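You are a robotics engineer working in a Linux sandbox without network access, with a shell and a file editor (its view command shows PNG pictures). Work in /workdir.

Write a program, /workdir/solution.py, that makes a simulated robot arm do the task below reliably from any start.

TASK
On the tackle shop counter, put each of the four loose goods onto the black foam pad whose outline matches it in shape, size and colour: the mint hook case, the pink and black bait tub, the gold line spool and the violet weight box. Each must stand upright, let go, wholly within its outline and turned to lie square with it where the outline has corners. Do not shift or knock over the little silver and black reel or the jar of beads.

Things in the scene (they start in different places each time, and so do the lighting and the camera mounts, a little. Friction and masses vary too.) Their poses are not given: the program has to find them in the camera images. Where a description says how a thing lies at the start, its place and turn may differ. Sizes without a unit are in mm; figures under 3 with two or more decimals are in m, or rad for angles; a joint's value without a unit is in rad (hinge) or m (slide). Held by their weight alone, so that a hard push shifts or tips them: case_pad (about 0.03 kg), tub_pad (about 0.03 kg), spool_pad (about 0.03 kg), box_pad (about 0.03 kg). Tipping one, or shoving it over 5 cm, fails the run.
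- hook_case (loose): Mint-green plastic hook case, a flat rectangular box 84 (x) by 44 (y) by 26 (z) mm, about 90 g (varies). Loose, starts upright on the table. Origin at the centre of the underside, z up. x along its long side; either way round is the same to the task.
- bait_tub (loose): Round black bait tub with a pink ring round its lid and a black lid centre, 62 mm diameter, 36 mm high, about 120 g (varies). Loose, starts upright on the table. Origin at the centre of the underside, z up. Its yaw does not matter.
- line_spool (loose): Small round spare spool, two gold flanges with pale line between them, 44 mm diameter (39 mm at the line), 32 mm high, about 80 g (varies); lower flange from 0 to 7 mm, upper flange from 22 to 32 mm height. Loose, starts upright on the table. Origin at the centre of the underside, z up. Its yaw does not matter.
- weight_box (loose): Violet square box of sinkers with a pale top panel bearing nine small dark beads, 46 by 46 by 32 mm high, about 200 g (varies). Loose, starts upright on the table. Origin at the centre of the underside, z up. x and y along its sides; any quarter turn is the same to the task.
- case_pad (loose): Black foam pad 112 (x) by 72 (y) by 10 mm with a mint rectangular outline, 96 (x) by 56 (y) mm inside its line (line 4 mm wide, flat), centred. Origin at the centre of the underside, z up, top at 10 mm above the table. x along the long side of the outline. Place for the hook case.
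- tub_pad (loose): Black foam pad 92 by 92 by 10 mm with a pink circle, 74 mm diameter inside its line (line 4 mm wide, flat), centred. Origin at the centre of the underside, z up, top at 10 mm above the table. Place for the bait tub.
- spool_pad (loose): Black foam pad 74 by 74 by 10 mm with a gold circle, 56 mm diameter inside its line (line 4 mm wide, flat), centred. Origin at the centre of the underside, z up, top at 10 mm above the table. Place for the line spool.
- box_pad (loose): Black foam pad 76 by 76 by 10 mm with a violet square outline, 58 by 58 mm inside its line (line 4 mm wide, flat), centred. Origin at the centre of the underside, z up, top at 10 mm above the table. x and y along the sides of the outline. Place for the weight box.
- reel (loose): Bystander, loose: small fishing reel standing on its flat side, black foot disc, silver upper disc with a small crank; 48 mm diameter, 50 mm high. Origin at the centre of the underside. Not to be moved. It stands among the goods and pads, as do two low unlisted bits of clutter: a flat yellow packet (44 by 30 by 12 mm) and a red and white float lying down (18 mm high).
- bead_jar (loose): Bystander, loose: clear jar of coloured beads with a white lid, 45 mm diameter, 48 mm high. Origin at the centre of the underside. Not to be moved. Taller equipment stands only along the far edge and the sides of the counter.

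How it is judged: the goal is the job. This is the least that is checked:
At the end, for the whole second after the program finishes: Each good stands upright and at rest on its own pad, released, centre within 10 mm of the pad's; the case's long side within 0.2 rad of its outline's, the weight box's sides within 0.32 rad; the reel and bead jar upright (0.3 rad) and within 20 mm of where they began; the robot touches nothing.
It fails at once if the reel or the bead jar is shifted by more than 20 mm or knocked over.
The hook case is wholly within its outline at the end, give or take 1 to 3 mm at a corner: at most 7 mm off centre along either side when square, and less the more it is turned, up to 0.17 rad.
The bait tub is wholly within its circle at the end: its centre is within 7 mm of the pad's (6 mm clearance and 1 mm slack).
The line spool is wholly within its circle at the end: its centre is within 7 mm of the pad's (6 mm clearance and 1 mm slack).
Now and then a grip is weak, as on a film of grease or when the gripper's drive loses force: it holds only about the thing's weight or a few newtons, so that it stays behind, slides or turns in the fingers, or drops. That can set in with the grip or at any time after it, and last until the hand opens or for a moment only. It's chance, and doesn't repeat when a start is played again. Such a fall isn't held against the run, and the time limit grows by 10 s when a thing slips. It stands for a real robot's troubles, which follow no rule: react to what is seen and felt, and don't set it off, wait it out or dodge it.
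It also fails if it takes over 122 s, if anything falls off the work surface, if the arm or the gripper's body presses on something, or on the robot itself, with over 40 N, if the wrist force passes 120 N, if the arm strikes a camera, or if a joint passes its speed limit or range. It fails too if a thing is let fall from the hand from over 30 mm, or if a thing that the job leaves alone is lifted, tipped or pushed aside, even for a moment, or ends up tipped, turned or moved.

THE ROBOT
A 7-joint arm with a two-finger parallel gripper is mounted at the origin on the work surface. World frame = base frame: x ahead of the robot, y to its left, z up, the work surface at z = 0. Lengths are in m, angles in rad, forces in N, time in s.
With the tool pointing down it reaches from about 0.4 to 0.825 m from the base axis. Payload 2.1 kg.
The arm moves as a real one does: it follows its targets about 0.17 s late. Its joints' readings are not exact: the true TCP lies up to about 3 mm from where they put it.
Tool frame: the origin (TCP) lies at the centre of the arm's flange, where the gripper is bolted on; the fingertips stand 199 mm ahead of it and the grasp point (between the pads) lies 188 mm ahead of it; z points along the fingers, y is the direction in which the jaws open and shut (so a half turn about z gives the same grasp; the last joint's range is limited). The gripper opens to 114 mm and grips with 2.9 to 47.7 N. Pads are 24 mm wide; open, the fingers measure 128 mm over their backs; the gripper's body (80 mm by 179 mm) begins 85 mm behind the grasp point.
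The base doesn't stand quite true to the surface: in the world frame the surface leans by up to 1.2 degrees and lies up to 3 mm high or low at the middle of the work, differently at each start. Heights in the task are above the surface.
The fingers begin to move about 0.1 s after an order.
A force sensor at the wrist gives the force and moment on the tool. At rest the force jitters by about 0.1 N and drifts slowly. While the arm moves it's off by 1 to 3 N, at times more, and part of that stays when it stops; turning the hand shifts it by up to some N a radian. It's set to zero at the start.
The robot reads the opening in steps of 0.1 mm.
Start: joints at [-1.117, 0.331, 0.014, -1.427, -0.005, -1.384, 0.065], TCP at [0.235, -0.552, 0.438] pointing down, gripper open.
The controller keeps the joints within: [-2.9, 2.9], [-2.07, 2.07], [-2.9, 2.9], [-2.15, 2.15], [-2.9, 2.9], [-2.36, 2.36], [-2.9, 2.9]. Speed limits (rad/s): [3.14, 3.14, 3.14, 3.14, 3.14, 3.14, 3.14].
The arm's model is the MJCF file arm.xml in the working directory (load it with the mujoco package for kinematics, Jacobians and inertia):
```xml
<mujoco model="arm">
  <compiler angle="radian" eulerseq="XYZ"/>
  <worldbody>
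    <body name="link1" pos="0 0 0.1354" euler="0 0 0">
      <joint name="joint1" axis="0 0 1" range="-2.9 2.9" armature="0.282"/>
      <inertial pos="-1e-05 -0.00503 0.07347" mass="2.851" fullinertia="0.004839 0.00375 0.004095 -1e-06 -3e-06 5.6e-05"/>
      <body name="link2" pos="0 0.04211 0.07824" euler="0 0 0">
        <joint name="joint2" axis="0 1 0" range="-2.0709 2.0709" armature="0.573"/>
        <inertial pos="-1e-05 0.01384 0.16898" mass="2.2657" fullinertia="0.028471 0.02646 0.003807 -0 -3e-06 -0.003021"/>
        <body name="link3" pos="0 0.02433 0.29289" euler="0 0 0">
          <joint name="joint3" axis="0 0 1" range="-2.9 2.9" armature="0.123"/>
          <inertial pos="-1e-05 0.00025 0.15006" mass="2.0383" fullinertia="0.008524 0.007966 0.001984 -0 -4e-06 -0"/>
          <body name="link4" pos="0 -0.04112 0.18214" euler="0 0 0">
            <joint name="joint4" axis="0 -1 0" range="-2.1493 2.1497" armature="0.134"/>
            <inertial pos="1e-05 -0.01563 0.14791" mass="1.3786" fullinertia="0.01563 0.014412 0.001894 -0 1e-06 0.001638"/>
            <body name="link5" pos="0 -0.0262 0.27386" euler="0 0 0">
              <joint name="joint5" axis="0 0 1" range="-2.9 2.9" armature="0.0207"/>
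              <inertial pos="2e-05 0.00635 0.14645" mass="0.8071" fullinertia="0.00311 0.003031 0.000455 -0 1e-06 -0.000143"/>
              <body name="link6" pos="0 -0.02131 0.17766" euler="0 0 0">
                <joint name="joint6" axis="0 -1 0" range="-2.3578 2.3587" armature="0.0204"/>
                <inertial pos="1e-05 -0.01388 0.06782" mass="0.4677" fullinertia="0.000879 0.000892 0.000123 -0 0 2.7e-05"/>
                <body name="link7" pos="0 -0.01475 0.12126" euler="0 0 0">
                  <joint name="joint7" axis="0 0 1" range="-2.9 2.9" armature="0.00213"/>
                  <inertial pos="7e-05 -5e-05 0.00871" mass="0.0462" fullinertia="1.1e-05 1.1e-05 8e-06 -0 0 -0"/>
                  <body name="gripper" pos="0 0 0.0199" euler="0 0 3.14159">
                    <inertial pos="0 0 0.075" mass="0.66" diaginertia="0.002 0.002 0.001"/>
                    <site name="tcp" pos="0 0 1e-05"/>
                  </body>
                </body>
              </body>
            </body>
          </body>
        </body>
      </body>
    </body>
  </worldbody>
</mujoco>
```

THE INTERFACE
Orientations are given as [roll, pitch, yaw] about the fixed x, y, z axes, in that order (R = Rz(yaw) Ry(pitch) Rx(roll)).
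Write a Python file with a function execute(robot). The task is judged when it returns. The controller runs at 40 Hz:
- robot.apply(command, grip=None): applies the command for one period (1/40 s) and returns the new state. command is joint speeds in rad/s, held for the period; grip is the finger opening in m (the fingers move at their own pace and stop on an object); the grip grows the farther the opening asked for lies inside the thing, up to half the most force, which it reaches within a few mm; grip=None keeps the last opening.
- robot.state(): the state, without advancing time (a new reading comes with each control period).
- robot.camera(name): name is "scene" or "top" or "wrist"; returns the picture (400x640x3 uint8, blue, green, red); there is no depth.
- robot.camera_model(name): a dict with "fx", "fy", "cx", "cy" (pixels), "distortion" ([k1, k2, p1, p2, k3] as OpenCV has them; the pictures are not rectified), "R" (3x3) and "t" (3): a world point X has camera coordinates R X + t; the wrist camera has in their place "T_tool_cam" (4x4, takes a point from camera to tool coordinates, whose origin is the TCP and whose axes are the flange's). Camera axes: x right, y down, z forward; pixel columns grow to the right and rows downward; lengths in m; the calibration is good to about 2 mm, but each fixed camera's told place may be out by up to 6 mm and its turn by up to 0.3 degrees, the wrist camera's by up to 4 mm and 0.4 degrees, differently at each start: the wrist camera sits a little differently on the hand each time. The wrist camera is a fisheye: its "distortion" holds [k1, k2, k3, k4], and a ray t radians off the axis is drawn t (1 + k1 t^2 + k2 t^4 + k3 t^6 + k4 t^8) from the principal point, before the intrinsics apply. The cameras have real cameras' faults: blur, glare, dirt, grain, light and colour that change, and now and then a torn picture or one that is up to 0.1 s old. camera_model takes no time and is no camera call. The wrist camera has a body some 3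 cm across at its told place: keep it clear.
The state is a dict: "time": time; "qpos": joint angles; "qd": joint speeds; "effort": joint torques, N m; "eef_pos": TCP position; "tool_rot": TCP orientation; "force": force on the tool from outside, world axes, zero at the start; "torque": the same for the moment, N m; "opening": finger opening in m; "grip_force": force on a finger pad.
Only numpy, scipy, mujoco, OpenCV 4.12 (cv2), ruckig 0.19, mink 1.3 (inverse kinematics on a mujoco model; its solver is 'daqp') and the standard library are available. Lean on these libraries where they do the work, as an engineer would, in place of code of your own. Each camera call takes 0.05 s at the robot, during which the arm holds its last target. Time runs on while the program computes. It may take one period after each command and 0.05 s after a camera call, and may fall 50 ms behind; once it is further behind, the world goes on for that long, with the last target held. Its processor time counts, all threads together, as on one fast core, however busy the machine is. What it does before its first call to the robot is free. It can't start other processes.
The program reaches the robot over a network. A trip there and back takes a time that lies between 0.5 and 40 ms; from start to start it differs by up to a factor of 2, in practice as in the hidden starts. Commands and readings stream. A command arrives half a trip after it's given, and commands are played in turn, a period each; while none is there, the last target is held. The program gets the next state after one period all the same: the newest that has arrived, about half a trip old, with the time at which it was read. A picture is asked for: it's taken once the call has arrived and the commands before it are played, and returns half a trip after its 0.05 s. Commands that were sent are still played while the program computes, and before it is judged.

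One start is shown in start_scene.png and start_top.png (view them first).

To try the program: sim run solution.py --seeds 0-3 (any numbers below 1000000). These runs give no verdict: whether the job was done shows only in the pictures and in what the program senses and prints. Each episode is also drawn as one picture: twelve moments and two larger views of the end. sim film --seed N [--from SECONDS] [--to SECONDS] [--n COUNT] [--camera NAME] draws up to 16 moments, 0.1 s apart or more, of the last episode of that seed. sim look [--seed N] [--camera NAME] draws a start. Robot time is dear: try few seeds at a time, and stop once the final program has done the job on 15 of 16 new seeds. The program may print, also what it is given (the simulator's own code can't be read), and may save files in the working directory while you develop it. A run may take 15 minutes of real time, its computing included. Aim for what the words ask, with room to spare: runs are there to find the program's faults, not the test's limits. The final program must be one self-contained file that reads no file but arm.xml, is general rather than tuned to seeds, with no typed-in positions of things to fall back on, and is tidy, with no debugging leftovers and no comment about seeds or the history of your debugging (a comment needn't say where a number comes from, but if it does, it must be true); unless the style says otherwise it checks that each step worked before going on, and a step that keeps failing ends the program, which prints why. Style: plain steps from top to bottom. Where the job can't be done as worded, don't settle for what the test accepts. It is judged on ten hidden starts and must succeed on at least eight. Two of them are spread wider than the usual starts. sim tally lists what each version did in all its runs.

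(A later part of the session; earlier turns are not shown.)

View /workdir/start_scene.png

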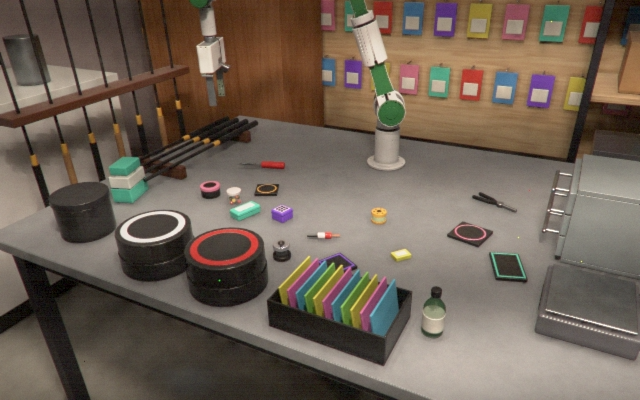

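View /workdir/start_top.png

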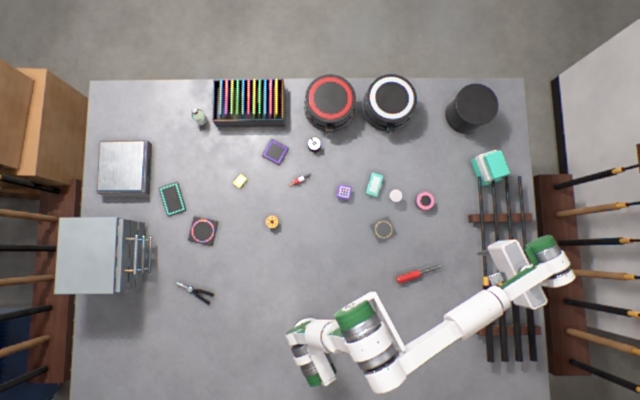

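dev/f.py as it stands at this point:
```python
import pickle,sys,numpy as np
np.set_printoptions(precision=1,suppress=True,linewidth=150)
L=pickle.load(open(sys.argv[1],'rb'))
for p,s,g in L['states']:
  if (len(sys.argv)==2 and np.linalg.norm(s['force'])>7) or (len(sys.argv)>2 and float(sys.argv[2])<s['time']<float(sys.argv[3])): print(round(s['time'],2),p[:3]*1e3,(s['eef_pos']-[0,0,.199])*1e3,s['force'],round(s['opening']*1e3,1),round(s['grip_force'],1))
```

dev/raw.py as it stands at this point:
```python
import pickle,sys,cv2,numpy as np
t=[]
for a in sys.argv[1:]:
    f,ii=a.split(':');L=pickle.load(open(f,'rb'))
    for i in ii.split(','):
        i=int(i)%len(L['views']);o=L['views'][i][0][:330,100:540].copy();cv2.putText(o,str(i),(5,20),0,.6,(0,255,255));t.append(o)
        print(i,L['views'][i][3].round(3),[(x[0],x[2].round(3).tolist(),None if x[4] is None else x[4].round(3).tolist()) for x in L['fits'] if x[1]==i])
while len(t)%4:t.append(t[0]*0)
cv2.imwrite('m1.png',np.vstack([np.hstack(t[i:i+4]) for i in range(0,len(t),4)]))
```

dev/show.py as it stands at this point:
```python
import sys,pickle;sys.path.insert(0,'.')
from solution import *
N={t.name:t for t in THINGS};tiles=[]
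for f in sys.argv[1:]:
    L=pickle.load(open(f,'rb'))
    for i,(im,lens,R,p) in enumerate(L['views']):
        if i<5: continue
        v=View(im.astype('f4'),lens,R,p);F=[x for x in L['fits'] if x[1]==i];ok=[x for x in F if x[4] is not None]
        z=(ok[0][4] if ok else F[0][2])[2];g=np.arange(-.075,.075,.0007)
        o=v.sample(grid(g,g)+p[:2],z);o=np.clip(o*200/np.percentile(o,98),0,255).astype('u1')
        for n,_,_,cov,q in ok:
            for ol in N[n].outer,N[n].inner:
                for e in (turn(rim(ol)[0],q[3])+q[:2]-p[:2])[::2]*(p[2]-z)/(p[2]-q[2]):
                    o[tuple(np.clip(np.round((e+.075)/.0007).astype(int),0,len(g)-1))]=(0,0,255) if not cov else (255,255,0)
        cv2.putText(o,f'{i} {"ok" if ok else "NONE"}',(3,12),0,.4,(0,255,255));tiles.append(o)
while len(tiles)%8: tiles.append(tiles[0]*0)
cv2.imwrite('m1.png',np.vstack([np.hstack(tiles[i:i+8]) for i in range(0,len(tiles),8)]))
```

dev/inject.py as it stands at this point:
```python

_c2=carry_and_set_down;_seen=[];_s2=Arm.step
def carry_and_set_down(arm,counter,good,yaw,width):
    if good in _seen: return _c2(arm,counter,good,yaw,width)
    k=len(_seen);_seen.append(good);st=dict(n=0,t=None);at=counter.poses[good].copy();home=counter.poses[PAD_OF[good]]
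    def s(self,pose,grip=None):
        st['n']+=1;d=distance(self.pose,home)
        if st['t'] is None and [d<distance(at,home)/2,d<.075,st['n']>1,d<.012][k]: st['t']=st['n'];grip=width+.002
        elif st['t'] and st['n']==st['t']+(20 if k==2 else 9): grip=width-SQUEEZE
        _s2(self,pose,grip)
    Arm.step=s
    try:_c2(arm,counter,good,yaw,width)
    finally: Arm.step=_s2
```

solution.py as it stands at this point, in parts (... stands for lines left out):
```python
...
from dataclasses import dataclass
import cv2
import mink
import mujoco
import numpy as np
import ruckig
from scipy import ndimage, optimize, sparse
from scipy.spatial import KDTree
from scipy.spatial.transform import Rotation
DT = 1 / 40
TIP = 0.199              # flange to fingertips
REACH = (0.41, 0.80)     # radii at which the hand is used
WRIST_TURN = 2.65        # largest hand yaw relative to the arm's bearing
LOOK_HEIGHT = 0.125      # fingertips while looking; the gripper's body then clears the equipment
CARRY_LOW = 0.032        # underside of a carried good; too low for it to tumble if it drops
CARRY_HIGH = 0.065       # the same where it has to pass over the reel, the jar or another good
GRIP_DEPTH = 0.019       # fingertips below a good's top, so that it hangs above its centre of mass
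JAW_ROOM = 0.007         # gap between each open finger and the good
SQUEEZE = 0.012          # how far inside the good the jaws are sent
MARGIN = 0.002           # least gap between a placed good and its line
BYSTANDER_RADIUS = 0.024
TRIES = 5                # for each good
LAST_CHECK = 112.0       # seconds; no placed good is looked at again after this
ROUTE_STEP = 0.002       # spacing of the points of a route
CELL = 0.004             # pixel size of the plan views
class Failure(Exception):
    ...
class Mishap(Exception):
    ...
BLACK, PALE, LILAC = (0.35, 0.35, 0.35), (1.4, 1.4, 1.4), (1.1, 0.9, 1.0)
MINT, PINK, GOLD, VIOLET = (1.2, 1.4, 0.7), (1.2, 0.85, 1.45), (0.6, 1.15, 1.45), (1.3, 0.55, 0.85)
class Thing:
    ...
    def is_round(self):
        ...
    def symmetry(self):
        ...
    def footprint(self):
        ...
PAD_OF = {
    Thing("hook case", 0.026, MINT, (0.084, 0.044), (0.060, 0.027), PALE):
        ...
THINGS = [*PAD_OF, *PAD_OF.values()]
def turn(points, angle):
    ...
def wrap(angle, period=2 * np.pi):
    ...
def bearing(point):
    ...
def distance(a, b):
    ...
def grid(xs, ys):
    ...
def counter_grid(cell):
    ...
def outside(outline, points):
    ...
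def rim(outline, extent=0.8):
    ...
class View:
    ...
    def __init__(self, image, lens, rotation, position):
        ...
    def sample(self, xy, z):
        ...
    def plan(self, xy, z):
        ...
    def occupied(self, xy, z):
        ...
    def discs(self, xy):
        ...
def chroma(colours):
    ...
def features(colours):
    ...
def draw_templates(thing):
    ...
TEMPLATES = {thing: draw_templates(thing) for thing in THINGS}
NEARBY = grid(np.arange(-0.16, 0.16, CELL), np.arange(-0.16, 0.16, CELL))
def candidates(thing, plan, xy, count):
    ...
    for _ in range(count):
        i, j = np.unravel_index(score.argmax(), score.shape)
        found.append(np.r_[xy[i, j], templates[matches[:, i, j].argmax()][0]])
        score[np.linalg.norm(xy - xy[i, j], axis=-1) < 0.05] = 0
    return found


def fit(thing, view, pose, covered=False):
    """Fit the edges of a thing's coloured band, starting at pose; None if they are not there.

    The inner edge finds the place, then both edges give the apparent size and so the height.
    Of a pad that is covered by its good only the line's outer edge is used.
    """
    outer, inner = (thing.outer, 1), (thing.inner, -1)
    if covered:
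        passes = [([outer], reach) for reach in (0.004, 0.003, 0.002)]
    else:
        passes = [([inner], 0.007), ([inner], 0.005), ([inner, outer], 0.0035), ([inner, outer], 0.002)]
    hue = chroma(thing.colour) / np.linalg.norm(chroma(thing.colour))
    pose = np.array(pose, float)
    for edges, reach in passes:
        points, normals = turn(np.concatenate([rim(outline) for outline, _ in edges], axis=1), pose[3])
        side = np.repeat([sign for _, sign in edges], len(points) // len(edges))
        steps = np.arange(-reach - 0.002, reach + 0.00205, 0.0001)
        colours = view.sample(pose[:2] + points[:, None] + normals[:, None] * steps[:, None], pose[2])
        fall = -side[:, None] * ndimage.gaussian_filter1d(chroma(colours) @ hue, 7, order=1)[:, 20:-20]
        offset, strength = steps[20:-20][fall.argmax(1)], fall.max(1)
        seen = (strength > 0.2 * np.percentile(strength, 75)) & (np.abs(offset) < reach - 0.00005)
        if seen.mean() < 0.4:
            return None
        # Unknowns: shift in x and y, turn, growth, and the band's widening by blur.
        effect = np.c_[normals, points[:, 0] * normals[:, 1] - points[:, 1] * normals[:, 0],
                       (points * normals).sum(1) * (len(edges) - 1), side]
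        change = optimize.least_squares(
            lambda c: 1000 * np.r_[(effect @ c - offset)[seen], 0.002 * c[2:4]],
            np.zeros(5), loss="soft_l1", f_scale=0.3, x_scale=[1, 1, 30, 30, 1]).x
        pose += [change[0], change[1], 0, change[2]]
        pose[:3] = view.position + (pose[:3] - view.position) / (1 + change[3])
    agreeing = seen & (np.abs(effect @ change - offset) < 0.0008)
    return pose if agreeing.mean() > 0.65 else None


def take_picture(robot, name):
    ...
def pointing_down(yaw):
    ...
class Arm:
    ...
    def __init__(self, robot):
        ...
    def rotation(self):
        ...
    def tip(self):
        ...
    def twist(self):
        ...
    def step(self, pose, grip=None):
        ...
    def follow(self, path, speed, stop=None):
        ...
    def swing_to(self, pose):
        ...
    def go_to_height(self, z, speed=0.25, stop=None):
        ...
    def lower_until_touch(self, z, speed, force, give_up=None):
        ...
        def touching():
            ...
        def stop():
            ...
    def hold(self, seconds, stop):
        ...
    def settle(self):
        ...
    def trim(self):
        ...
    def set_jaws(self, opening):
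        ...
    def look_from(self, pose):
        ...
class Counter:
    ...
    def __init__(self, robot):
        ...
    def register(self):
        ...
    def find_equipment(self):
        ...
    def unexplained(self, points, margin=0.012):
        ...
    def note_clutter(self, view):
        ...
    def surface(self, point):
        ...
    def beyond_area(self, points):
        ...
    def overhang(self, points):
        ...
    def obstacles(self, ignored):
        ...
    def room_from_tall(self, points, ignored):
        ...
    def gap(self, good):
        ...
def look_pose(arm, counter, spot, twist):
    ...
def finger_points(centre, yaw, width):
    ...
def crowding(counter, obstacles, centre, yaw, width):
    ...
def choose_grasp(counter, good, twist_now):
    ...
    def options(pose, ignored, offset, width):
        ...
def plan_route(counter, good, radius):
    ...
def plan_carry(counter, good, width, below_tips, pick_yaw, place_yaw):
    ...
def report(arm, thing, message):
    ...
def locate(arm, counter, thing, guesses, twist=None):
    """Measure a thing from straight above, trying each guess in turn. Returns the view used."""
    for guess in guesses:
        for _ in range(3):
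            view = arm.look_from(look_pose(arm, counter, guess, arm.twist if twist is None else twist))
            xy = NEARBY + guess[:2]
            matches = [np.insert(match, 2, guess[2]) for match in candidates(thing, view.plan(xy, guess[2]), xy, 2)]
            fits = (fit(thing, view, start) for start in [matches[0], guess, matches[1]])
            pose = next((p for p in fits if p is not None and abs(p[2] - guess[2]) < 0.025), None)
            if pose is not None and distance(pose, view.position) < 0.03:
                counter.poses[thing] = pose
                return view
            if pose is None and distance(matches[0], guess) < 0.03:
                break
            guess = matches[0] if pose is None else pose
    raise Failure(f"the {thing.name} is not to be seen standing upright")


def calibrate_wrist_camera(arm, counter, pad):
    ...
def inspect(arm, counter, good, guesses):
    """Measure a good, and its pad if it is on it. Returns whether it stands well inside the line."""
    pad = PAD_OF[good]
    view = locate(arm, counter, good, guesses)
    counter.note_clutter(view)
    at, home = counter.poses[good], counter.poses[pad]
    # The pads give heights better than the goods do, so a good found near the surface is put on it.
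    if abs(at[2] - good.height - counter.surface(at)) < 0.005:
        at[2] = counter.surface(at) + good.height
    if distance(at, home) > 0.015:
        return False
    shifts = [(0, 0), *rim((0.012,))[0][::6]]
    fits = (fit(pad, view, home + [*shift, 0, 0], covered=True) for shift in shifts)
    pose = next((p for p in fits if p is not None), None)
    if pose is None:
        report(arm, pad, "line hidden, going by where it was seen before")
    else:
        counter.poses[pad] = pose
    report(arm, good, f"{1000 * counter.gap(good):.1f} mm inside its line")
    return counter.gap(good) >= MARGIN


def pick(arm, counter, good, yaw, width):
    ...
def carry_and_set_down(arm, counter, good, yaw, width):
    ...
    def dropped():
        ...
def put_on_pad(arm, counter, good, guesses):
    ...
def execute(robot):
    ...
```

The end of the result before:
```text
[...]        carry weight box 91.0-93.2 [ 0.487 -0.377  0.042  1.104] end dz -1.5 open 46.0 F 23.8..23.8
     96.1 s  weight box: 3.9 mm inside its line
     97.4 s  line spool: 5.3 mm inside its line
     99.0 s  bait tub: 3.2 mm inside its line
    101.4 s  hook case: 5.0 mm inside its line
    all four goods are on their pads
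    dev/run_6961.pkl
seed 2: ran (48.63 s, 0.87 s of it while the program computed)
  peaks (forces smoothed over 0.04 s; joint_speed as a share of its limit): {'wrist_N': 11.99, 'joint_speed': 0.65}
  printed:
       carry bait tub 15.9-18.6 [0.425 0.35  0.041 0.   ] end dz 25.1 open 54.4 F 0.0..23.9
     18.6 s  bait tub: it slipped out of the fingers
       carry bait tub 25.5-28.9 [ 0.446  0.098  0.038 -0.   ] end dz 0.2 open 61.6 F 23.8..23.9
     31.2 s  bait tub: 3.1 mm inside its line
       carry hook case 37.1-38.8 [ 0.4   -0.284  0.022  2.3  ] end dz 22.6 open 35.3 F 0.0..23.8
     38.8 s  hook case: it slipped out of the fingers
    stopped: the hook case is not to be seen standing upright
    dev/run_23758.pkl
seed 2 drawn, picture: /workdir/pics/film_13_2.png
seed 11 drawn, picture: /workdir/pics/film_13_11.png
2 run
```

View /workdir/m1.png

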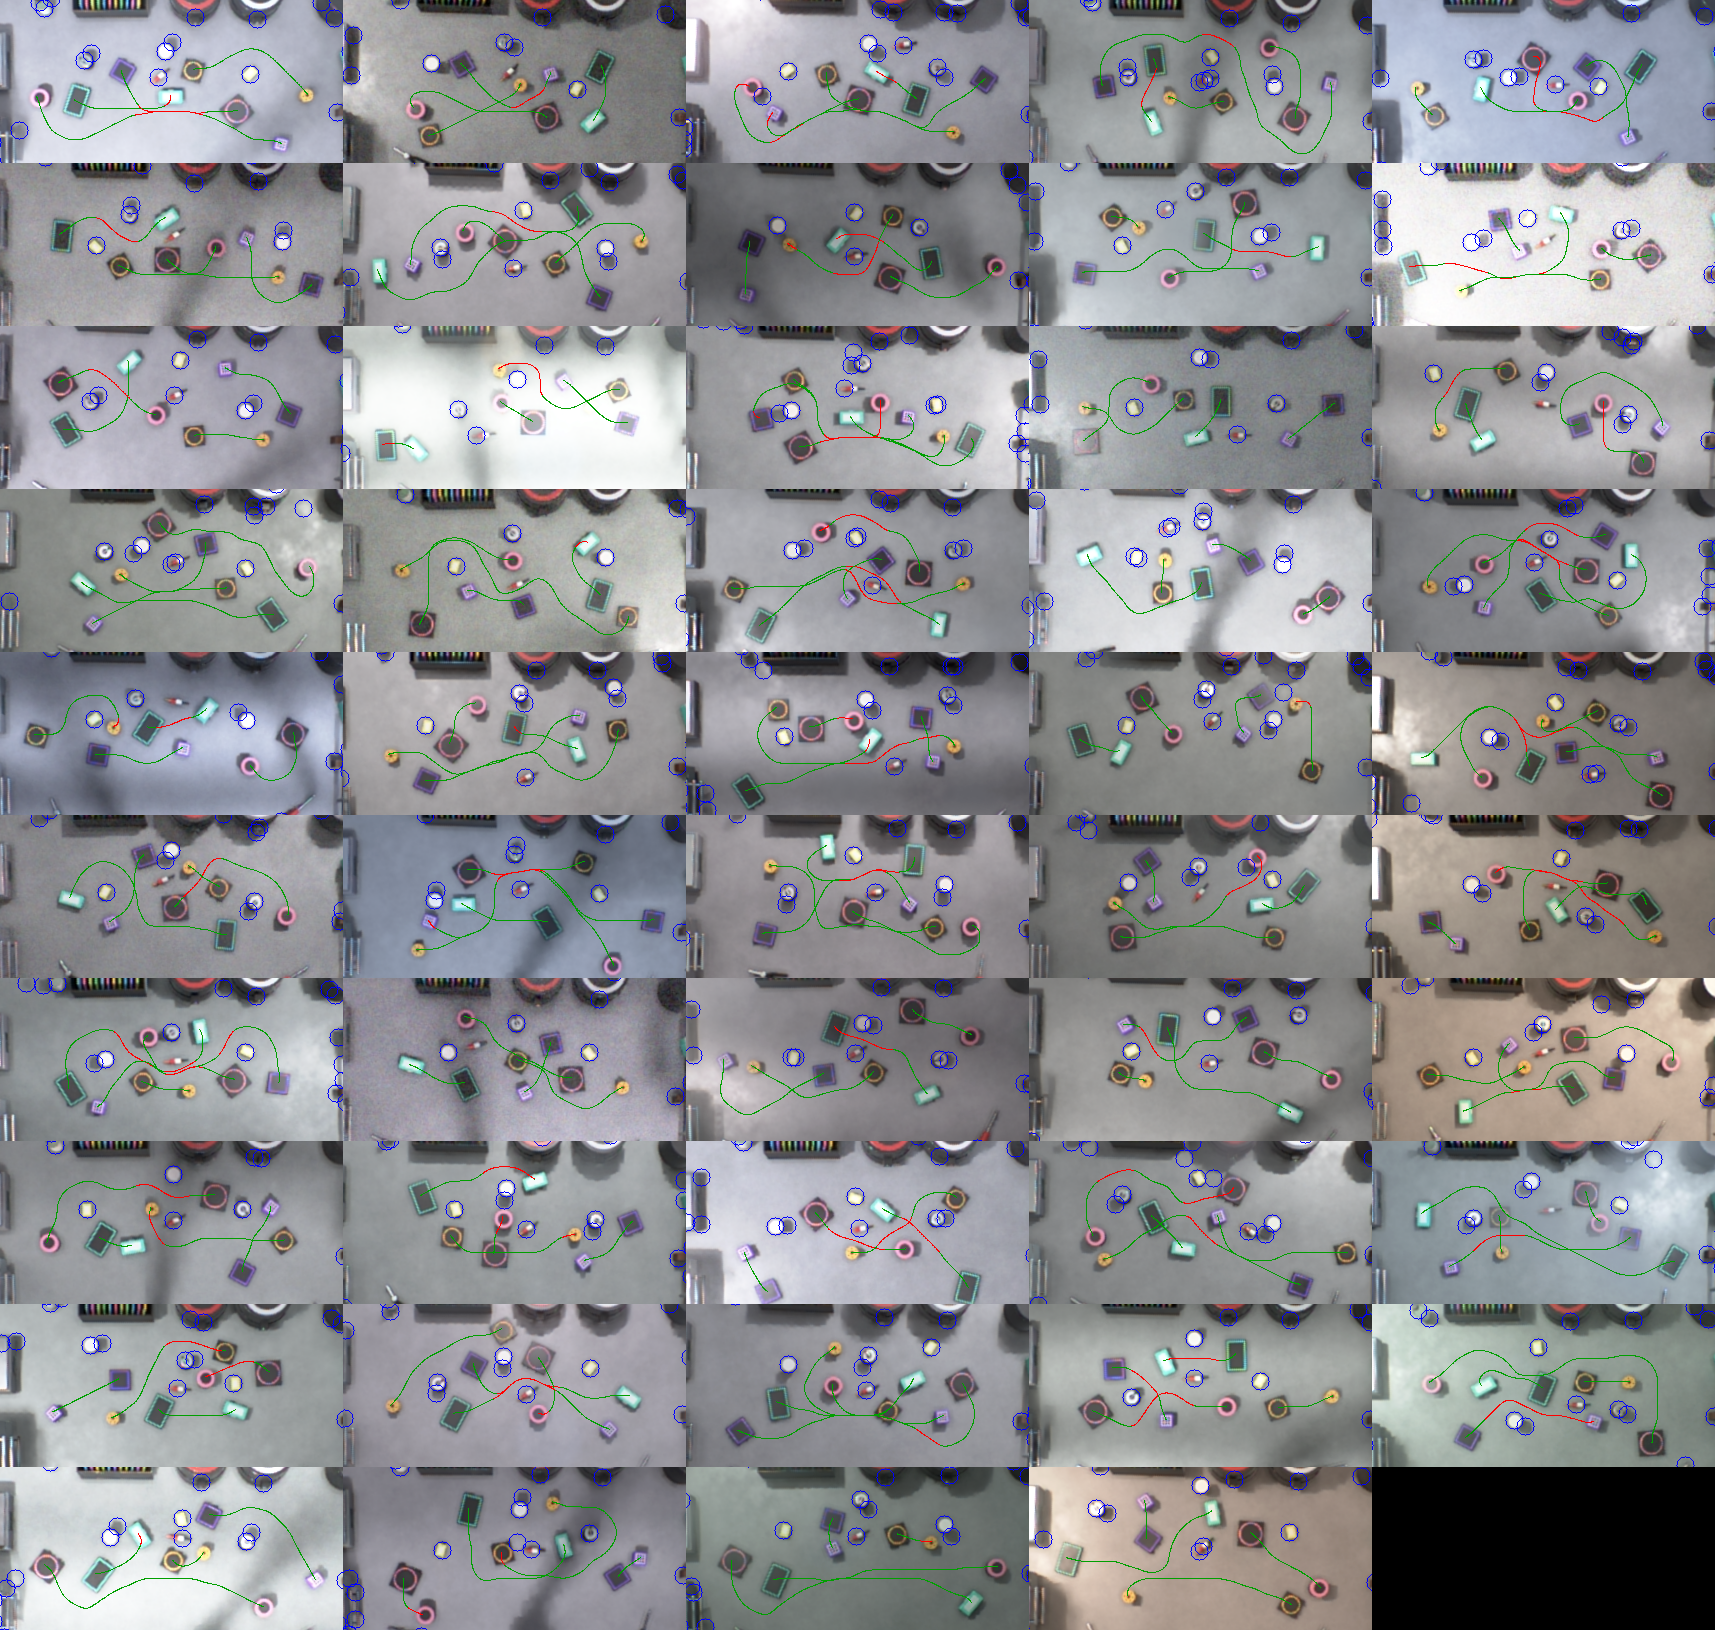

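```bash
cd /workdir; python dev/f.py dev/run_6961.pkl 17.9 19.2; echo; python dev/f.py dev/run_6961.pkl 24.5 25.4;  python dev/raw.py dev/run_6961.pkl:5,6,7,10,11,12 dev/run_23758.pkl:9,10,11,12,13,8; sim film --seed 2 --from 38.2 --to 39.3 --n 12 --camera wrist
```

View /workdir/m1.png

```text
17.92 [390.7 381.7   3.4] [390.4 381.6  12.3] [-0.5 -0.   0.9] 98.0 0.0
17.94 [390.7 381.7   2.6] [390.4 381.7  10.8] [-0.3 -0.1  0.9] 98.0 0.0
17.97 [390.7 381.7   2.1] [390.4 381.7   9.4] [-0.3 -0.2  0.3] 98.0 0.0
17.99 [390.7 381.7   2. ] [390.3 381.7   8. ] [ 0.1 -0.3  0.1] 98.0 0.0
18.02 [390.7 381.7   2. ] [390.3 381.7   6.7] [-0.  -0.6 -0.2] 98.0 0.0
18.04 [390.7 381.7   2. ] [390.3 381.7   5.5] [ 0.2 -0.4 -0.3] 98.0 0.0
18.07 [390.7 381.7   2. ] [390.2 381.7   4.6] [ 0.1 -0.3 -0.3] 98.0 0.0
18.09 [390.7 381.7   2. ] [390.2 381.7   3.8] [-0.1 -0.2  0.1] 98.0 0.0
18.12 [390.7 381.7   2. ] [390.2 381.7   3.3] [-0.2 -0.4  0.1] 98.0 0.0
18.14 [390.7 381.7   2. ] [390.2 381.7   2.8] [-0.  -0.4  0.3] 98.0 0.0
18.17 [390.7 381.7   2. ] [390.2 381.8   2.5] [-0.  -0.3  0.2] 98.0 0.0
18.19 [390.7 381.7   2. ] [390.3 381.8   2.2] [ 0.1 -0.2 -0. ] 98.0 0.0
18.22 [390.7 381.7   2. ] [390.3 381.8   2.1] [-0.   0.1 -0.1] 98.0 0.0
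18.24 [390.7 381.7   2. ] [390.3 381.8   1.9] [ 0.3 -0.1 -0.1] 98.0 0.0
18.27 [390.7 381.7   2. ] [390.3 381.8   1.8] [ 0.3 -0.2  0.1] 98.0 0.0
18.29 [390.7 381.7   2. ] [390.3 381.9   1.8] [ 0.1 -0.2  0.1] 98.0 0.0
18.32 [390.7 381.7   2. ] [390.3 381.9   1.7] [ 0.1 -0.2  0.1] 98.0 0.0
18.34 [390.7 381.7   2. ] [390.3 381.8   1.7] [ 0.2 -0.3  0.1] 97.0 0.0
18.37 [390.7 381.7   2. ] [390.4 381.8   1.6] [ 0.2 -0.1  0.1] 95.1 0.0
18.39 [390.7 381.7   2. ] [390.4 381.8   1.6] [ 0.3 -0.2  0.1] 92.5 0.0
18.42 [390.7 381.7   2. ] [390.4 381.7   1.6] [ 0.2 -0.3  0.1] 89.7 0.0
18.44 [390.7 381.7   2. ] [390.4 381.7   1.6] [ 0.1 -0.2 -0. ] 86.6 0.0
18.47 [390.7 381.7   2. ] [390.5 381.8   1.6] [ 0.  -0.2 -0.5] 83.9 23.9
18.49 [390.7 381.7   2. ] [390.6 381.8   1.6] [0.1 0.2 0.5] 83.9 23.8
18.52 [390.7 381.7   2. ] [390.6 381.8   1.5] [ 0.2 -0.1  0.2] 83.9 23.8
18.54 [390.7 381.7   2. ] [390.6 381.8   1.6] [ 0.1 -0.   0.6] 83.9 23.8
18.57 [390.7 381.7   2. ] [390.6 381.7   1.5] [-0.   0.1  0.3] 83.9 23.8
18.59 [390.7 381.7   2.2] [390.6 381.7   1.6] [0.1 0.1 0.3] 83.9 23.8
18.62 [390.7 381.7   2.7] [390.6 381.7   1.5] [-0.   0.1  0.3] 83.9 23.8
18.64 [390.7 381.7   3.6] [390.6 381.7   1.5] [-0.1  0.1  0.3] 83.9 23.8
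18.67 [390.7 381.7   5.2] [390.6 381.7   1.6] [ 0.1 -0.1  0.1] 83.9 17.9
18.69 [390.7 381.7   7.5] [390.7 381.7   1.6] [ 0.  -0.2  0.4] 83.9 7.5
18.72 [390.7 381.7  10.2] [390.7 381.7   1.6] [ 0.1 -0.1  0.3] 83.9 3.9
18.74 [390.7 381.7  13.3] [390.7 381.6   1.6] [ 0.6  0.4 -0.1] 83.9 3.1
18.77 [390.7 381.7  16.7] [390.4 381.4   1.7] [ 0.3  0.5 -0.2] 83.9 2.8
18.79 [390.7 381.7  20.1] [390.  380.9   2.2] [-0.1 -0.  -0.8] 83.9 2.8
18.82 [390.7 381.7  23.3] [389.7 380.5   3.3] [ 0.3 -0.2 -0.3] 83.9 2.7
18.84 [390.7 381.7  26.3] [389.4 380.3   4.9] [ 0.2 -0.3 -0.1] 84.0 2.7
18.87 [390.7 381.7  28.9] [389.4 380.1   7. ] [ 1.1 -0.7  0.1] 84.0 2.7
18.89 [390.7 381.7  31. ] [389.4 380.1   9.6] [ 0.6 -0.5  0.2] 84.0 2.7
18.92 [390.7 381.7  32.3] [389.4 380.2  12.5] [-0.  -0.   0.3] 84.0 2.7
18.94 [390.7 381.7  33.1] [389.4 380.2  15.4] [-0.5 -0.4  0.5] 83.9 2.7
18.97 [390.7 381.7  33.4] [389.5 380.2  18.3] [-0.6  0.2  0.5] 83.9 2.7
18.99 [390.7 381.7  33.5] [389.6 380.4  21. ] [-0.2 -1.4  0.3] 81.8 0.8
19.02 [390.7 381.7  33.6] [389.9 380.7  23.4] [ 0.2 -0.  -0.3] 77.7 0.0
19.04 [390.7 381.7  33.6] [390.2 381.1  25.5] [0.2 0.  0.1] 75.4 0.0
19.07 [390.7 381.7  33.6] [390.5 381.4  27.1] [ 0.4 -0.1  0.2] 74.1 0.0
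19.09 [390.7 381.7  33.6] [390.7 381.6  28.5] [0.6 0.6 0.1] 73.2 0.0
19.12 [390.7 381.7  33.6] [390.7 381.6  29.5] [-0.4  0.4  0.3] 72.7 0.0
19.14 [390.7 381.7  33.6] [390.6 381.5  30.3] [0.1 0.3 0.4] 72.4 0.0
19.17 [390.7 381.7  33.6] [390.6 381.5  30.8] [0.  0.2 0.4] 73.3 0.0
19.19 [390.7 381.7  33.6] [390.6 381.5  31.2] [0.1 0.2 0.4] 75.4 0.0

24.52 [386.9 376.8   2. ] [386.3 376.9   2. ] [-0.1  0.2  0.4] 98.0 0.0
24.54 [386.9 376.8   2. ] [386.3 376.9   1.9] [-0.   0.1  0.3] 98.0 0.0
24.57 [386.9 376.8   2. ] [386.4 376.9   1.8] [0.1 0.  0.3] 98.0 0.0
24.59 [386.9 376.8   2. ] [386.4 376.9   1.7] [0.  0.1 0.4] 98.0 0.0
24.62 [386.9 376.8   2. ] [386.4 376.9   1.7] [-0.1 -0.2  0.3] 97.0 0.0
24.64 [386.9 376.8   2. ] [386.4 376.9   1.7] [-0.1 -0.   0.1] 95.1 0.0
24.67 [386.9 376.8   2. ] [386.4 376.9   1.7] [-0.2 -0.1  0.2] 92.5 0.0
24.69 [386.9 376.8   2. ] [386.4 376.9   1.6] [-0.1 -0.1  0.3] 89.7 0.0
24.72 [386.9 376.8   2. ] [386.4 376.9   1.6] [-0.2 -0.2  0.3] 86.6 0.0
24.74 [386.9 376.8   2. ] [386.5 376.9   1.6] [-0.2  0.2  0.2] 83.9 23.9
24.77 [386.9 376.8   2. ] [386.5 376.9   1.6] [-0.1 -0.   0.4] 83.9 23.8
24.79 [386.9 376.8   2. ] [386.5 376.9   1.6] [-0.   0.   0.4] 83.9 23.8
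24.82 [386.9 376.8   2. ] [386.5 376.9   1.6] [-0.1 -0.   0.3] 83.9 23.8
24.84 [386.9 376.8   2. ] [386.5 376.9   1.6] [-0.1 -0.   0.4] 83.9 23.8
24.87 [386.9 376.8   2.2] [386.5 376.9   1.6] [-0.1 -0.1  0.3] 83.9 23.8
24.89 [386.9 376.8   2.7] [386.5 376.9   1.6] [-0.1  0.   0.3] 83.9 23.8
24.92 [386.9 376.8   3.7] [386.5 376.9   1.6] [0.  0.  0.2] 83.9 23.8
24.94 [386.9 376.8   5.2] [386.5 376.9   1.6] [-0.2 -0.2  0.1] 83.9 17.9
24.97 [386.9 376.8   7.5] [386.5 376.9   1.6] [-0.1 -0.2  0.5] 83.9 9.3
24.99 [386.9 376.8  10.3] [386.5 376.9   1.6] [-0.2 -0.2  0.3] 83.9 7.4
25.02 [386.9 376.8  13.4] [386.5 376.9   1.6] [ 0.4  0.3 -0.1] 83.9 6.8
25.04 [386.9 376.8  16.7] [386.3 376.8   1.8] [ 1.1  0.4 -0.9] 83.9 6.6
25.07 [386.9 376.8  20.1] [385.8 376.3   2.3] [-0.   0.3 -1.7] 83.9 6.6
25.09 [386.9 376.8  23.4] [385.4 375.8   3.3] [-0.  -0.6 -1.7] 83.9 6.5
25.12 [386.9 376.8  26.4] [385.  375.3   4.9] [-0.4 -0.3 -1.5] 83.9 6.5
25.14 [386.9 376.8  29. ] [384.8 375.1   7.1] [ 0.  -0.7 -1. ] 83.9 6.5
25.17 [386.9 376.8  31. ] [384.7 375.    9.6] [ 0.3 -0.2 -0.8] 83.9 6.5
25.19 [386.9 376.8  32.3] [384.7 375.   12.5] [ 0.2 -0.9 -0.5] 83.9 6.5
25.22 [386.9 376.8  33.1] [384.9 375.1  15.4] [-0.1 -0.7 -0. ] 83.9 6.5
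25.24 [386.9 376.8  33.5] [385.2 375.4  18.3] [-0.1 -0.8  0.6] 83.8 6.5
25.27 [386.9 376.8  33.6] [385.6 375.8  21. ] [ 0.2 -1.   0.5] 81.1 0.0
25.29 [386.9 376.8  33.6] [386.1 376.3  23.5] [-0.7 -0.9  0.2] 77.3 0.0
25.32 [386.9 376.8  33.6] [386.6 376.8  25.6] [0.2 0.4 0.1] 75.2 0.0
25.34 [386.9 376.8  33.6] [386.7 377.   27.4] [-0.1 -0.8  0.3] 73.8 0.0
25.37 [386.9 376.8  33.6] [386.7 376.9  28.7] [-0.8 -0.2 -0.1] 73.1 0.0
25.39 [386.9 376.8  33.6] [386.6 376.8  29.7] [-0.4 -0.7  0.2] 72.6 0.0
5 [0.391 0.38  0.299] [('hook case', [0.392, 0.383, 0.021, 0.785], [0.391, 0.382, 0.02, 0.738])]
6 [0.391 0.379 0.299] [('hook case', [0.386, 0.376, 0.021, 0.785], [0.387, 0.377, 0.019, 0.745])]
7 [0.387 0.378 0.299] [('hook case', [0.383, 0.373, 0.021, 0.785], [0.383, 0.373, 0.019, 0.759])]
10 [ 0.496 -0.029  0.302] [('bait tub', [0.524, 0.01, 0.034, 0.0], [0.525, 0.011, 0.037, 0.0])]
11 [0.524 0.01  0.302] [('bait tub', [0.525, 0.011, 0.037, 0.0], [0.525, 0.011, 0.038, -0.0])]
12 [ 0.488 -0.044  0.303] [('bait tub', [0.484, -0.048, 0.044, 0.0], [0.485, -0.049, 0.041, 0.0]), ('tub pad', [0.488, -0.044, 0.008, 0.0], None), ('tub pad', [0.494, -0.044, 0.008, 0.0], None), ('tub pad', [0.493, -0.04, 0.008, 0.0], None), ('tub pad', [0.488, -0.038, 0.008, 0.0], None), ('tub pad', [0.484, -0.04, 0.008, 0.0], None), ('tub pad', [0.482, -0.044, 0.008, 0.0], None), ('tub pad', [0.484, -0.048, 0.008, 0.0], [0.483, -0.05, 0.008, 0.0])]
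9 [ 0.401 -0.286  0.301] [('hook case', [0.398, -0.285, 0.022, 2.356], [0.4, -0.284, 0.022, 2.3])]
10 [ 0.585 -0.312  0.301] [('hook case', [0.529, -0.328, 0.023, 2.618], None), ('hook case', [0.585, -0.312, 0.023, 2.702], None), ('hook case', [0.593, -0.356, 0.023, 2.88], None)]
11 [ 0.529 -0.327  0.301] [('hook case', [0.533, -0.332, 0.023, 2.618], None), ('hook case', [0.529, -0.328, 0.023, 2.618], None), ('hook case', [0.593, -0.356, 0.023, 2.88], None)]
12 [ 0.4   -0.285  0.301] [('hook case', [0.528, -0.332, 0.022, 2.618], None), ('hook case', [0.4, -0.284, 0.022, 2.3], None), ('hook case', [0.472, -0.296, 0.022, 2.618], None)]
13 [ 0.527 -0.332  0.301] [('hook case', [0.532, -0.332, 0.022, 2.618], None), ('hook case', [0.528, -0.332, 0.022, 2.618], None), ('hook case', [0.592, -0.356, 0.022, 2.88], None)]
8 [ 0.41  -0.116  0.303] [('bait tub', [0.41, -0.117, 0.044, 0.0], [0.409, -0.118, 0.043, -0.0]), ('tub pad', [0.41, -0.117, 0.008, 0.262], [0.41, -0.116, 0.008, 0.262])]
picture: /workdir/pics/part_0_2.png
```

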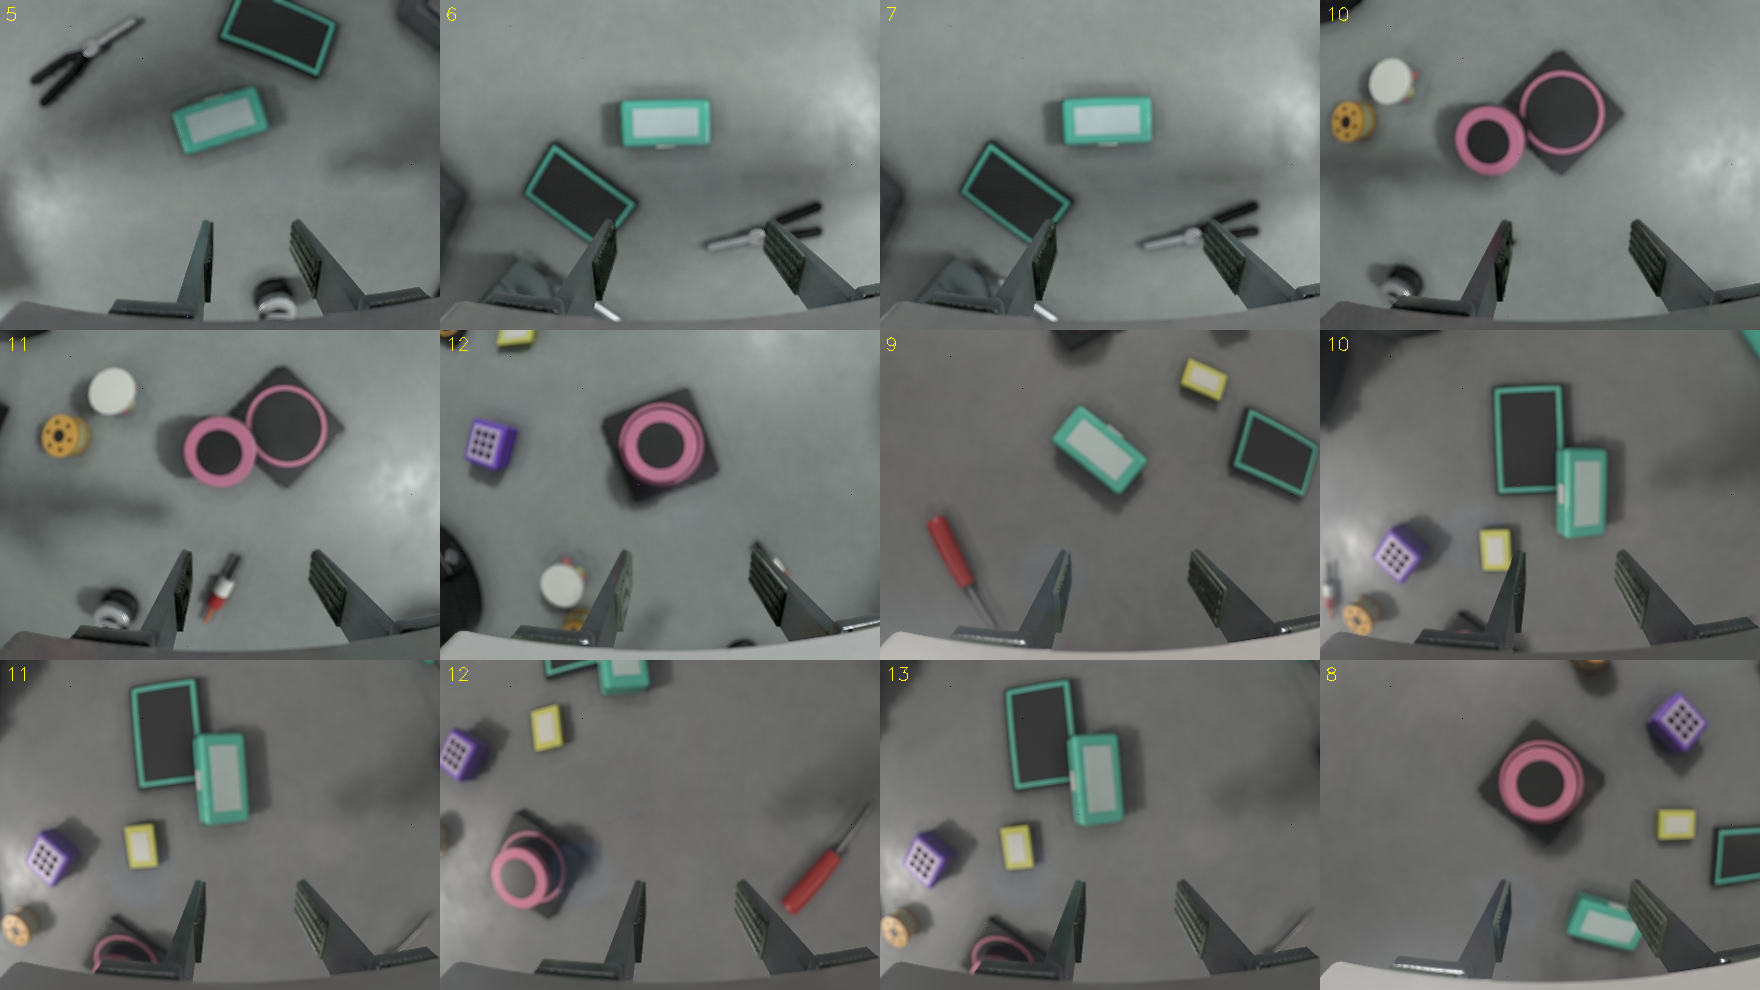

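```bash
cd /workdir; python - <<'E'
s=open('solution.py').read()
def rep(a,b):
    global s
    assert s.count(a)==1,a
    s=s.replace(a,b)
a=s.index("def fit(");b=s.index("    pose = np.array(pose, float)")
s=s[:a]+'''def likeness(thing, colours):
    """How much of a thing's hue there is in the colours."""
    return chroma(colours) @ chroma(thing.colour) / np.linalg.norm(chroma(thing.colour))


def find_line(pad, view, pose):
    """The rough pose of a pad that may have been shoved from pose and may have a good on it."""
    steps = np.arange(-80, 81) * 0.0015
    xy = grid(steps, steps)
    picture = likeness(pad, view.sample(xy + pose[:2], pose[2])).astype(np.float32)
    best = []
    for yaw in pose[3] + np.radians([0] if pad.is_round else range(-30, 31, 5)):
        beyond = outside(pad.outer, turn(xy[32:-32, 32:-32], -yaw))
        template = np.where(np.abs(beyond) < 0.004, -np.sign(beyond), 0).astype(np.float32)
        _, score, _, (j, i) = cv2.minMaxLoc(cv2.matchTemplate(picture, template, cv2.TM_CCORR))
        best.append((score, *(pose[:2] + xy[i + 48, j + 48]), pose[2], yaw))
    return np.array(max(best)[1:])


def fit(thing, view, pose, use="both"):
    """Fit the "inner", the "outer" or "both" edges of a thing's band; None if they are not there.

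    Both edges together give the apparent size and so the height; one alone leaves it as it is.
    """
    outer, inner = (thing.outer, 1), (thing.inner, -1)
    passes = {"both": [([inner], 0.007), ([inner], 0.005), ([inner, outer], 0.0035), ([inner, outer], 0.002)],
              "inner": [([inner], 0.007), ([inner], 0.005), ([inner], 0.003)],
              "outer": [([outer], 0.004), ([outer], 0.003), ([outer], 0.002)]}[use]
'''+s[b:]
rep("chroma(colours) @ hue","likeness(thing, colours)")
rep("- offset) < 0.0008)","- offset) < (0.0012 if use == \"inner\" else 0.0008))")
rep('''            fits = (fit(thing, view, start) for start in [matches[0], guess, matches[1]])
''','''            # A good that leans on a pad's edge shows a side, which leaves only its inner edge true.
            fits = (fit(thing, view, start, use) for use in (["both"] if thing.foam else ["both", "inner"])
                    for start in (matches[0], guess, matches[1]))
''')
a=s.index("    if distance(at, home) > 0.015:");b=s.index("    report(arm, good, f\"{1000")
s=s[:a]+'''    line = fit(pad, view, find_line(pad, view, home), "outer") if distance(at, home) < 0.1 else None
    if line is not None:
        counter.poses[pad] = line
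    if distance(at, counter.poses[pad]) > 0.015:
        return False
    if line is None:
        report(arm, pad, "line hidden, going by where it was seen before")
'''+s[b:]
rep("Measure a good, and its pad if it is on it.","Measure a good, and its pad if that is near.")
rep("JAW_ROOM = 0.007 ","JAW_ROOM = 0.009 ")
open('solution.py','w').write(s)
w=open('dev/wrap.py').read().replace("covered=False","covered='both'");open('dev/wrap.py','w').write(w)
E
sed -i "s/if not cov else/if cov in (False,'both') else/" dev/show.py
cat > dev/t6.py <<'E'
import sys,pickle,glob;sys.path.insert(0,'.')
from solution import *
np.set_printoptions(precision=1,suppress=True,linewidth=150)
N={t.name:t for t in THINGS};rng=np.random.default_rng(0);bad=n=0;worst=0
for f in glob.glob('dev/run_*.pkl'):
    L=pickle.load(open(f,'rb'))
    for name,i,p0,cov,q in L['fits']:
        v=View(L['views'][i][0].astype('f4'),*L['views'][i][1:]);t=N[name]
        if cov is True and q is not None:
            for _ in range(4):
                p=q+np.r_[rng.uniform(-.03,.03,2),0,rng.uniform(-.4,.4)];r=fit(t,v,find_line(t,v,p),'outer');n+=1
                if r is None: bad+=1;print(f,name)
                else: worst=max(worst,distance(r,q))
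        elif q is None and not t.foam:
            r=fit(t,v,p0,'inner');print(f,i,name,p0*1e3,None if r is None else r*1e3)
print(n,bad,worst)
E
python dev/t6.py; sed -i 's/\[d<distance(at,home)\/2,d<.075,st\[.n.\]>1,d<.012\]/[d<.06,d<.075,d<.055,d<.06]/; s/(20 if k==2 else 9)/9/' dev/inject.py; cat solution.py dev/wrap.py dev/inject.py > dbg.py; sim run dbg.py --seeds 2,3
```

```text
dev/run_23758.pkl 10 hook case [ 528.8 -328.2   23.3 2618. ] [ 528.8 -333.    23.3 2676.2]
dev/run_23758.pkl 10 hook case [ 584.8 -312.2   23.3 2702. ] None
dev/run_23758.pkl 10 hook case [ 592.8 -356.2   23.3 2879.8] None
dev/run_23758.pkl 11 hook case [ 532.8 -332.2   23.3 2618. ] [ 529.7 -333.1   23.3 2665.9]
dev/run_23758.pkl 11 hook case [ 528.8 -328.2   23.3 2618. ] [ 529.7 -333.1   23.3 2665.1]
dev/run_23758.pkl 11 hook case [ 592.8 -356.2   23.3 2879.8] None
dev/run_23758.pkl 12 hook case [ 527.8 -332.2   22.2 2618. ] [ 530.8 -336.    22.2 2560.9]
dev/run_23758.pkl 12 hook case [ 399.8 -284.2   22.2 2299.5] None
dev/run_23758.pkl 12 hook case [ 471.8 -296.2   22.2 2618. ] None
dev/run_23758.pkl 13 hook case [ 531.8 -332.2   22.2 2618. ] [ 529.7 -333.    22.2 2666.4]
dev/run_23758.pkl 13 hook case [ 527.8 -332.2   22.2 2618. ] [ 529.7 -333.    22.2 2666.8]
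dev/run_23758.pkl 13 hook case [ 591.8 -356.2   22.2 2879.8] None
dev/run_23758.pkl 14 hook case [ 534.9 -328.8   33.8 2618. ] [ 531.1 -332.2   33.8 2670. ]
dev/run_23758.pkl 14 hook case [ 598.9 -308.8   33.8 2702. ] None
dev/run_23758.pkl 14 hook case [ 594.9 -352.8   33.8 2879.8] None
dev/run_23758.pkl 15 hook case [ 530.9 -328.8   33.8 2618. ] [ 529.8 -333.    33.8 2665. ]
dev/run_23758.pkl 15 hook case [ 534.9 -328.8   33.8 2618. ] [ 529.8 -333.    33.8 2665.4]
dev/run_23758.pkl 15 hook case [ 574.9 -352.8   33.8 2618. ] None
dev/run_8476.pkl tub pad
116 1 0.00034422687141609493
seed 2: stopped at 122.01 s: out of time (122.01 s, 0.59 s of it while the program computed)
  peaks (forces smoothed over 0.04 s; joint_speed as a share of its limit): {'wrist_N': 13.52, 'joint_speed': 0.65}
  printed:
       carry bait tub 15.8-19.4 [ 0.425  0.35   0.041 -0.   ] end dz 22.7 open 54.4 F 0.0..23.9
     19.4 s  bait tub: it slipped out of the fingers
       carry bait tub 26.6-29.0 [ 0.438 -0.08   0.047 -0.   ] end dz 2.2 open 61.5 F 23.8..23.9
     31.3 s  bait tub: 2.0 mm inside its line
       carry bait tub 34.6-36.8 [ 0.407 -0.118  0.046 -0.   ] end dz 1.2 open 61.6 F 23.8..23.9
     39.0 s  bait tub: 5.0 mm inside its line
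       carry hook case 45.0-46.7 [ 0.4   -0.284  0.022  2.301] end dz 22.5 open 35.3 F 0.0..23.8
     46.7 s  hook case: it slipped out of the fingers
       carry hook case 53.4-56.0 [ 0.529 -0.334  0.022  2.599] end dz 2.8 open 48.8 F 23.8..26.3
     58.2 s  hook case: -1.6 mm inside its line
       carry hook case 61.6-63.9 [ 0.602 -0.306  0.033  2.681] end dz -1.8 open 44.0 F 23.8..23.8
     66.1 s  hook case: 5.7 mm inside its line
       carry weight box 71.0-74.1 [ 0.565 -0.127  0.032  0.339] end dz 23.6 open 37.3 F 0.0..23.8
     74.1 s  weight box: it slipped out of the fingers
       carry weight box 81.9-85.1 [0.551 0.158 0.036 0.529] end dz -0.3 open 45.9 F 23.8..23.8
     87.7 s  weight box: -0.8 mm inside its line
       carry weight box 91.4-93.5 [0.591 0.201 0.048 0.526] end dz 1.0 open 45.9 F 23.8..23.9
     96.2 s  weight box: 5.5 mm inside its line
       carry line spool 101.7-104.3 [ 0.522 -0.019  0.033 -0.   ] end dz 21.7 open 35.3 F 0.0..23.9
    104.3 s  line spool: it slipped out of the fingers
       carry line spool 111.5-114.0 [0.354 0.249 0.035 0.   ] end dz -1.2 open 43.1 F 23.8..23.8
    116.3 s  line spool: 0.0 mm inside its line
       carry line spool 119.7-121.7 [ 0.333  0.311  0.051 -0.   ] end dz 4.1 open 43.4 F 23.8..23.9
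seed 3: ran (115.12 s, 0.64 s of it while the program computed)
  peaks (forces smoothed over 0.04 s; joint_speed as a share of its limit): {'wrist_N': 12.93, 'joint_speed': 0.65}
  printed:
       carry hook case 15.9-17.9 [ 0.552 -0.038  0.028  1.057] end dz 23.3 open 35.3 F 0.0..23.8
     17.9 s  hook case: it slipped out of the fingers
       carry hook case 24.4-27.1 [ 0.463 -0.13   0.026 -0.069] end dz -3.0 open 44.1 F 16.4..24.3
     29.6 s  hook case: -3.1 mm inside its line
       carry hook case 32.9-35.1 [ 0.461 -0.186  0.035  2.856] end dz -0.7 open 43.9 F 23.8..23.9
     37.6 s  hook case: 5.6 mm inside its line
       carry line spool 42.6-46.5 [ 0.343 -0.319  0.029  0.   ] end dz 19.1 open 35.3 F 0.0..23.9
     46.5 s  line spool: it slipped out of the fingers
       carry line spool 54.0-56.6 [0.561 0.098 0.035 0.   ] end dz -0.7 open 43.4 F 23.8..23.9
     59.1 s  line spool: 3.7 mm inside its line
       carry weight box 64.2-64.7 [0.395 0.326 0.033 1.119] end dz 17.7 open 36.4 F 0.0..24.0
     64.7 s  weight box: it slipped out of the fingers
       carry weight box 70.5-77.6 [0.391 0.326 0.033 1.125] end dz 0.4 open 45.9 F 23.8..23.8
     79.9 s  weight box: 5.8 mm inside its line
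       carry bait tub 85.8-90.0 [0.483 0.405 0.039 0.   ] end dz 21.2 open 54.4 F 0.0..23.8
     90.0 s  bait tub: it slipped out of the fingers
       carry bait tub 97.2-100.0 [ 0.439  0.09   0.037 -0.   ] end dz -0.9 open 63.6 F 23.3..23.3
    102.6 s  bait tub: 0.9 mm inside its line
       carry bait tub 105.9-107.8 [ 0.456  0.01   0.049 -0.   ] end dz 1.8 open 61.5 F 23.8..23.9
    110.3 s  bait tub: 4.1 mm inside its line
    111.8 s  hook case: 5.6 mm inside its line
    113.6 s  line spool: 3.7 mm inside its line
    all four goods are on their pads
    dev/run_4095.pkl
seed 2 drawn, picture: /workdir/pics/film_15_2.png
seed 3 drawn, picture: /workdir/pics/film_15_3.png
2 run
```

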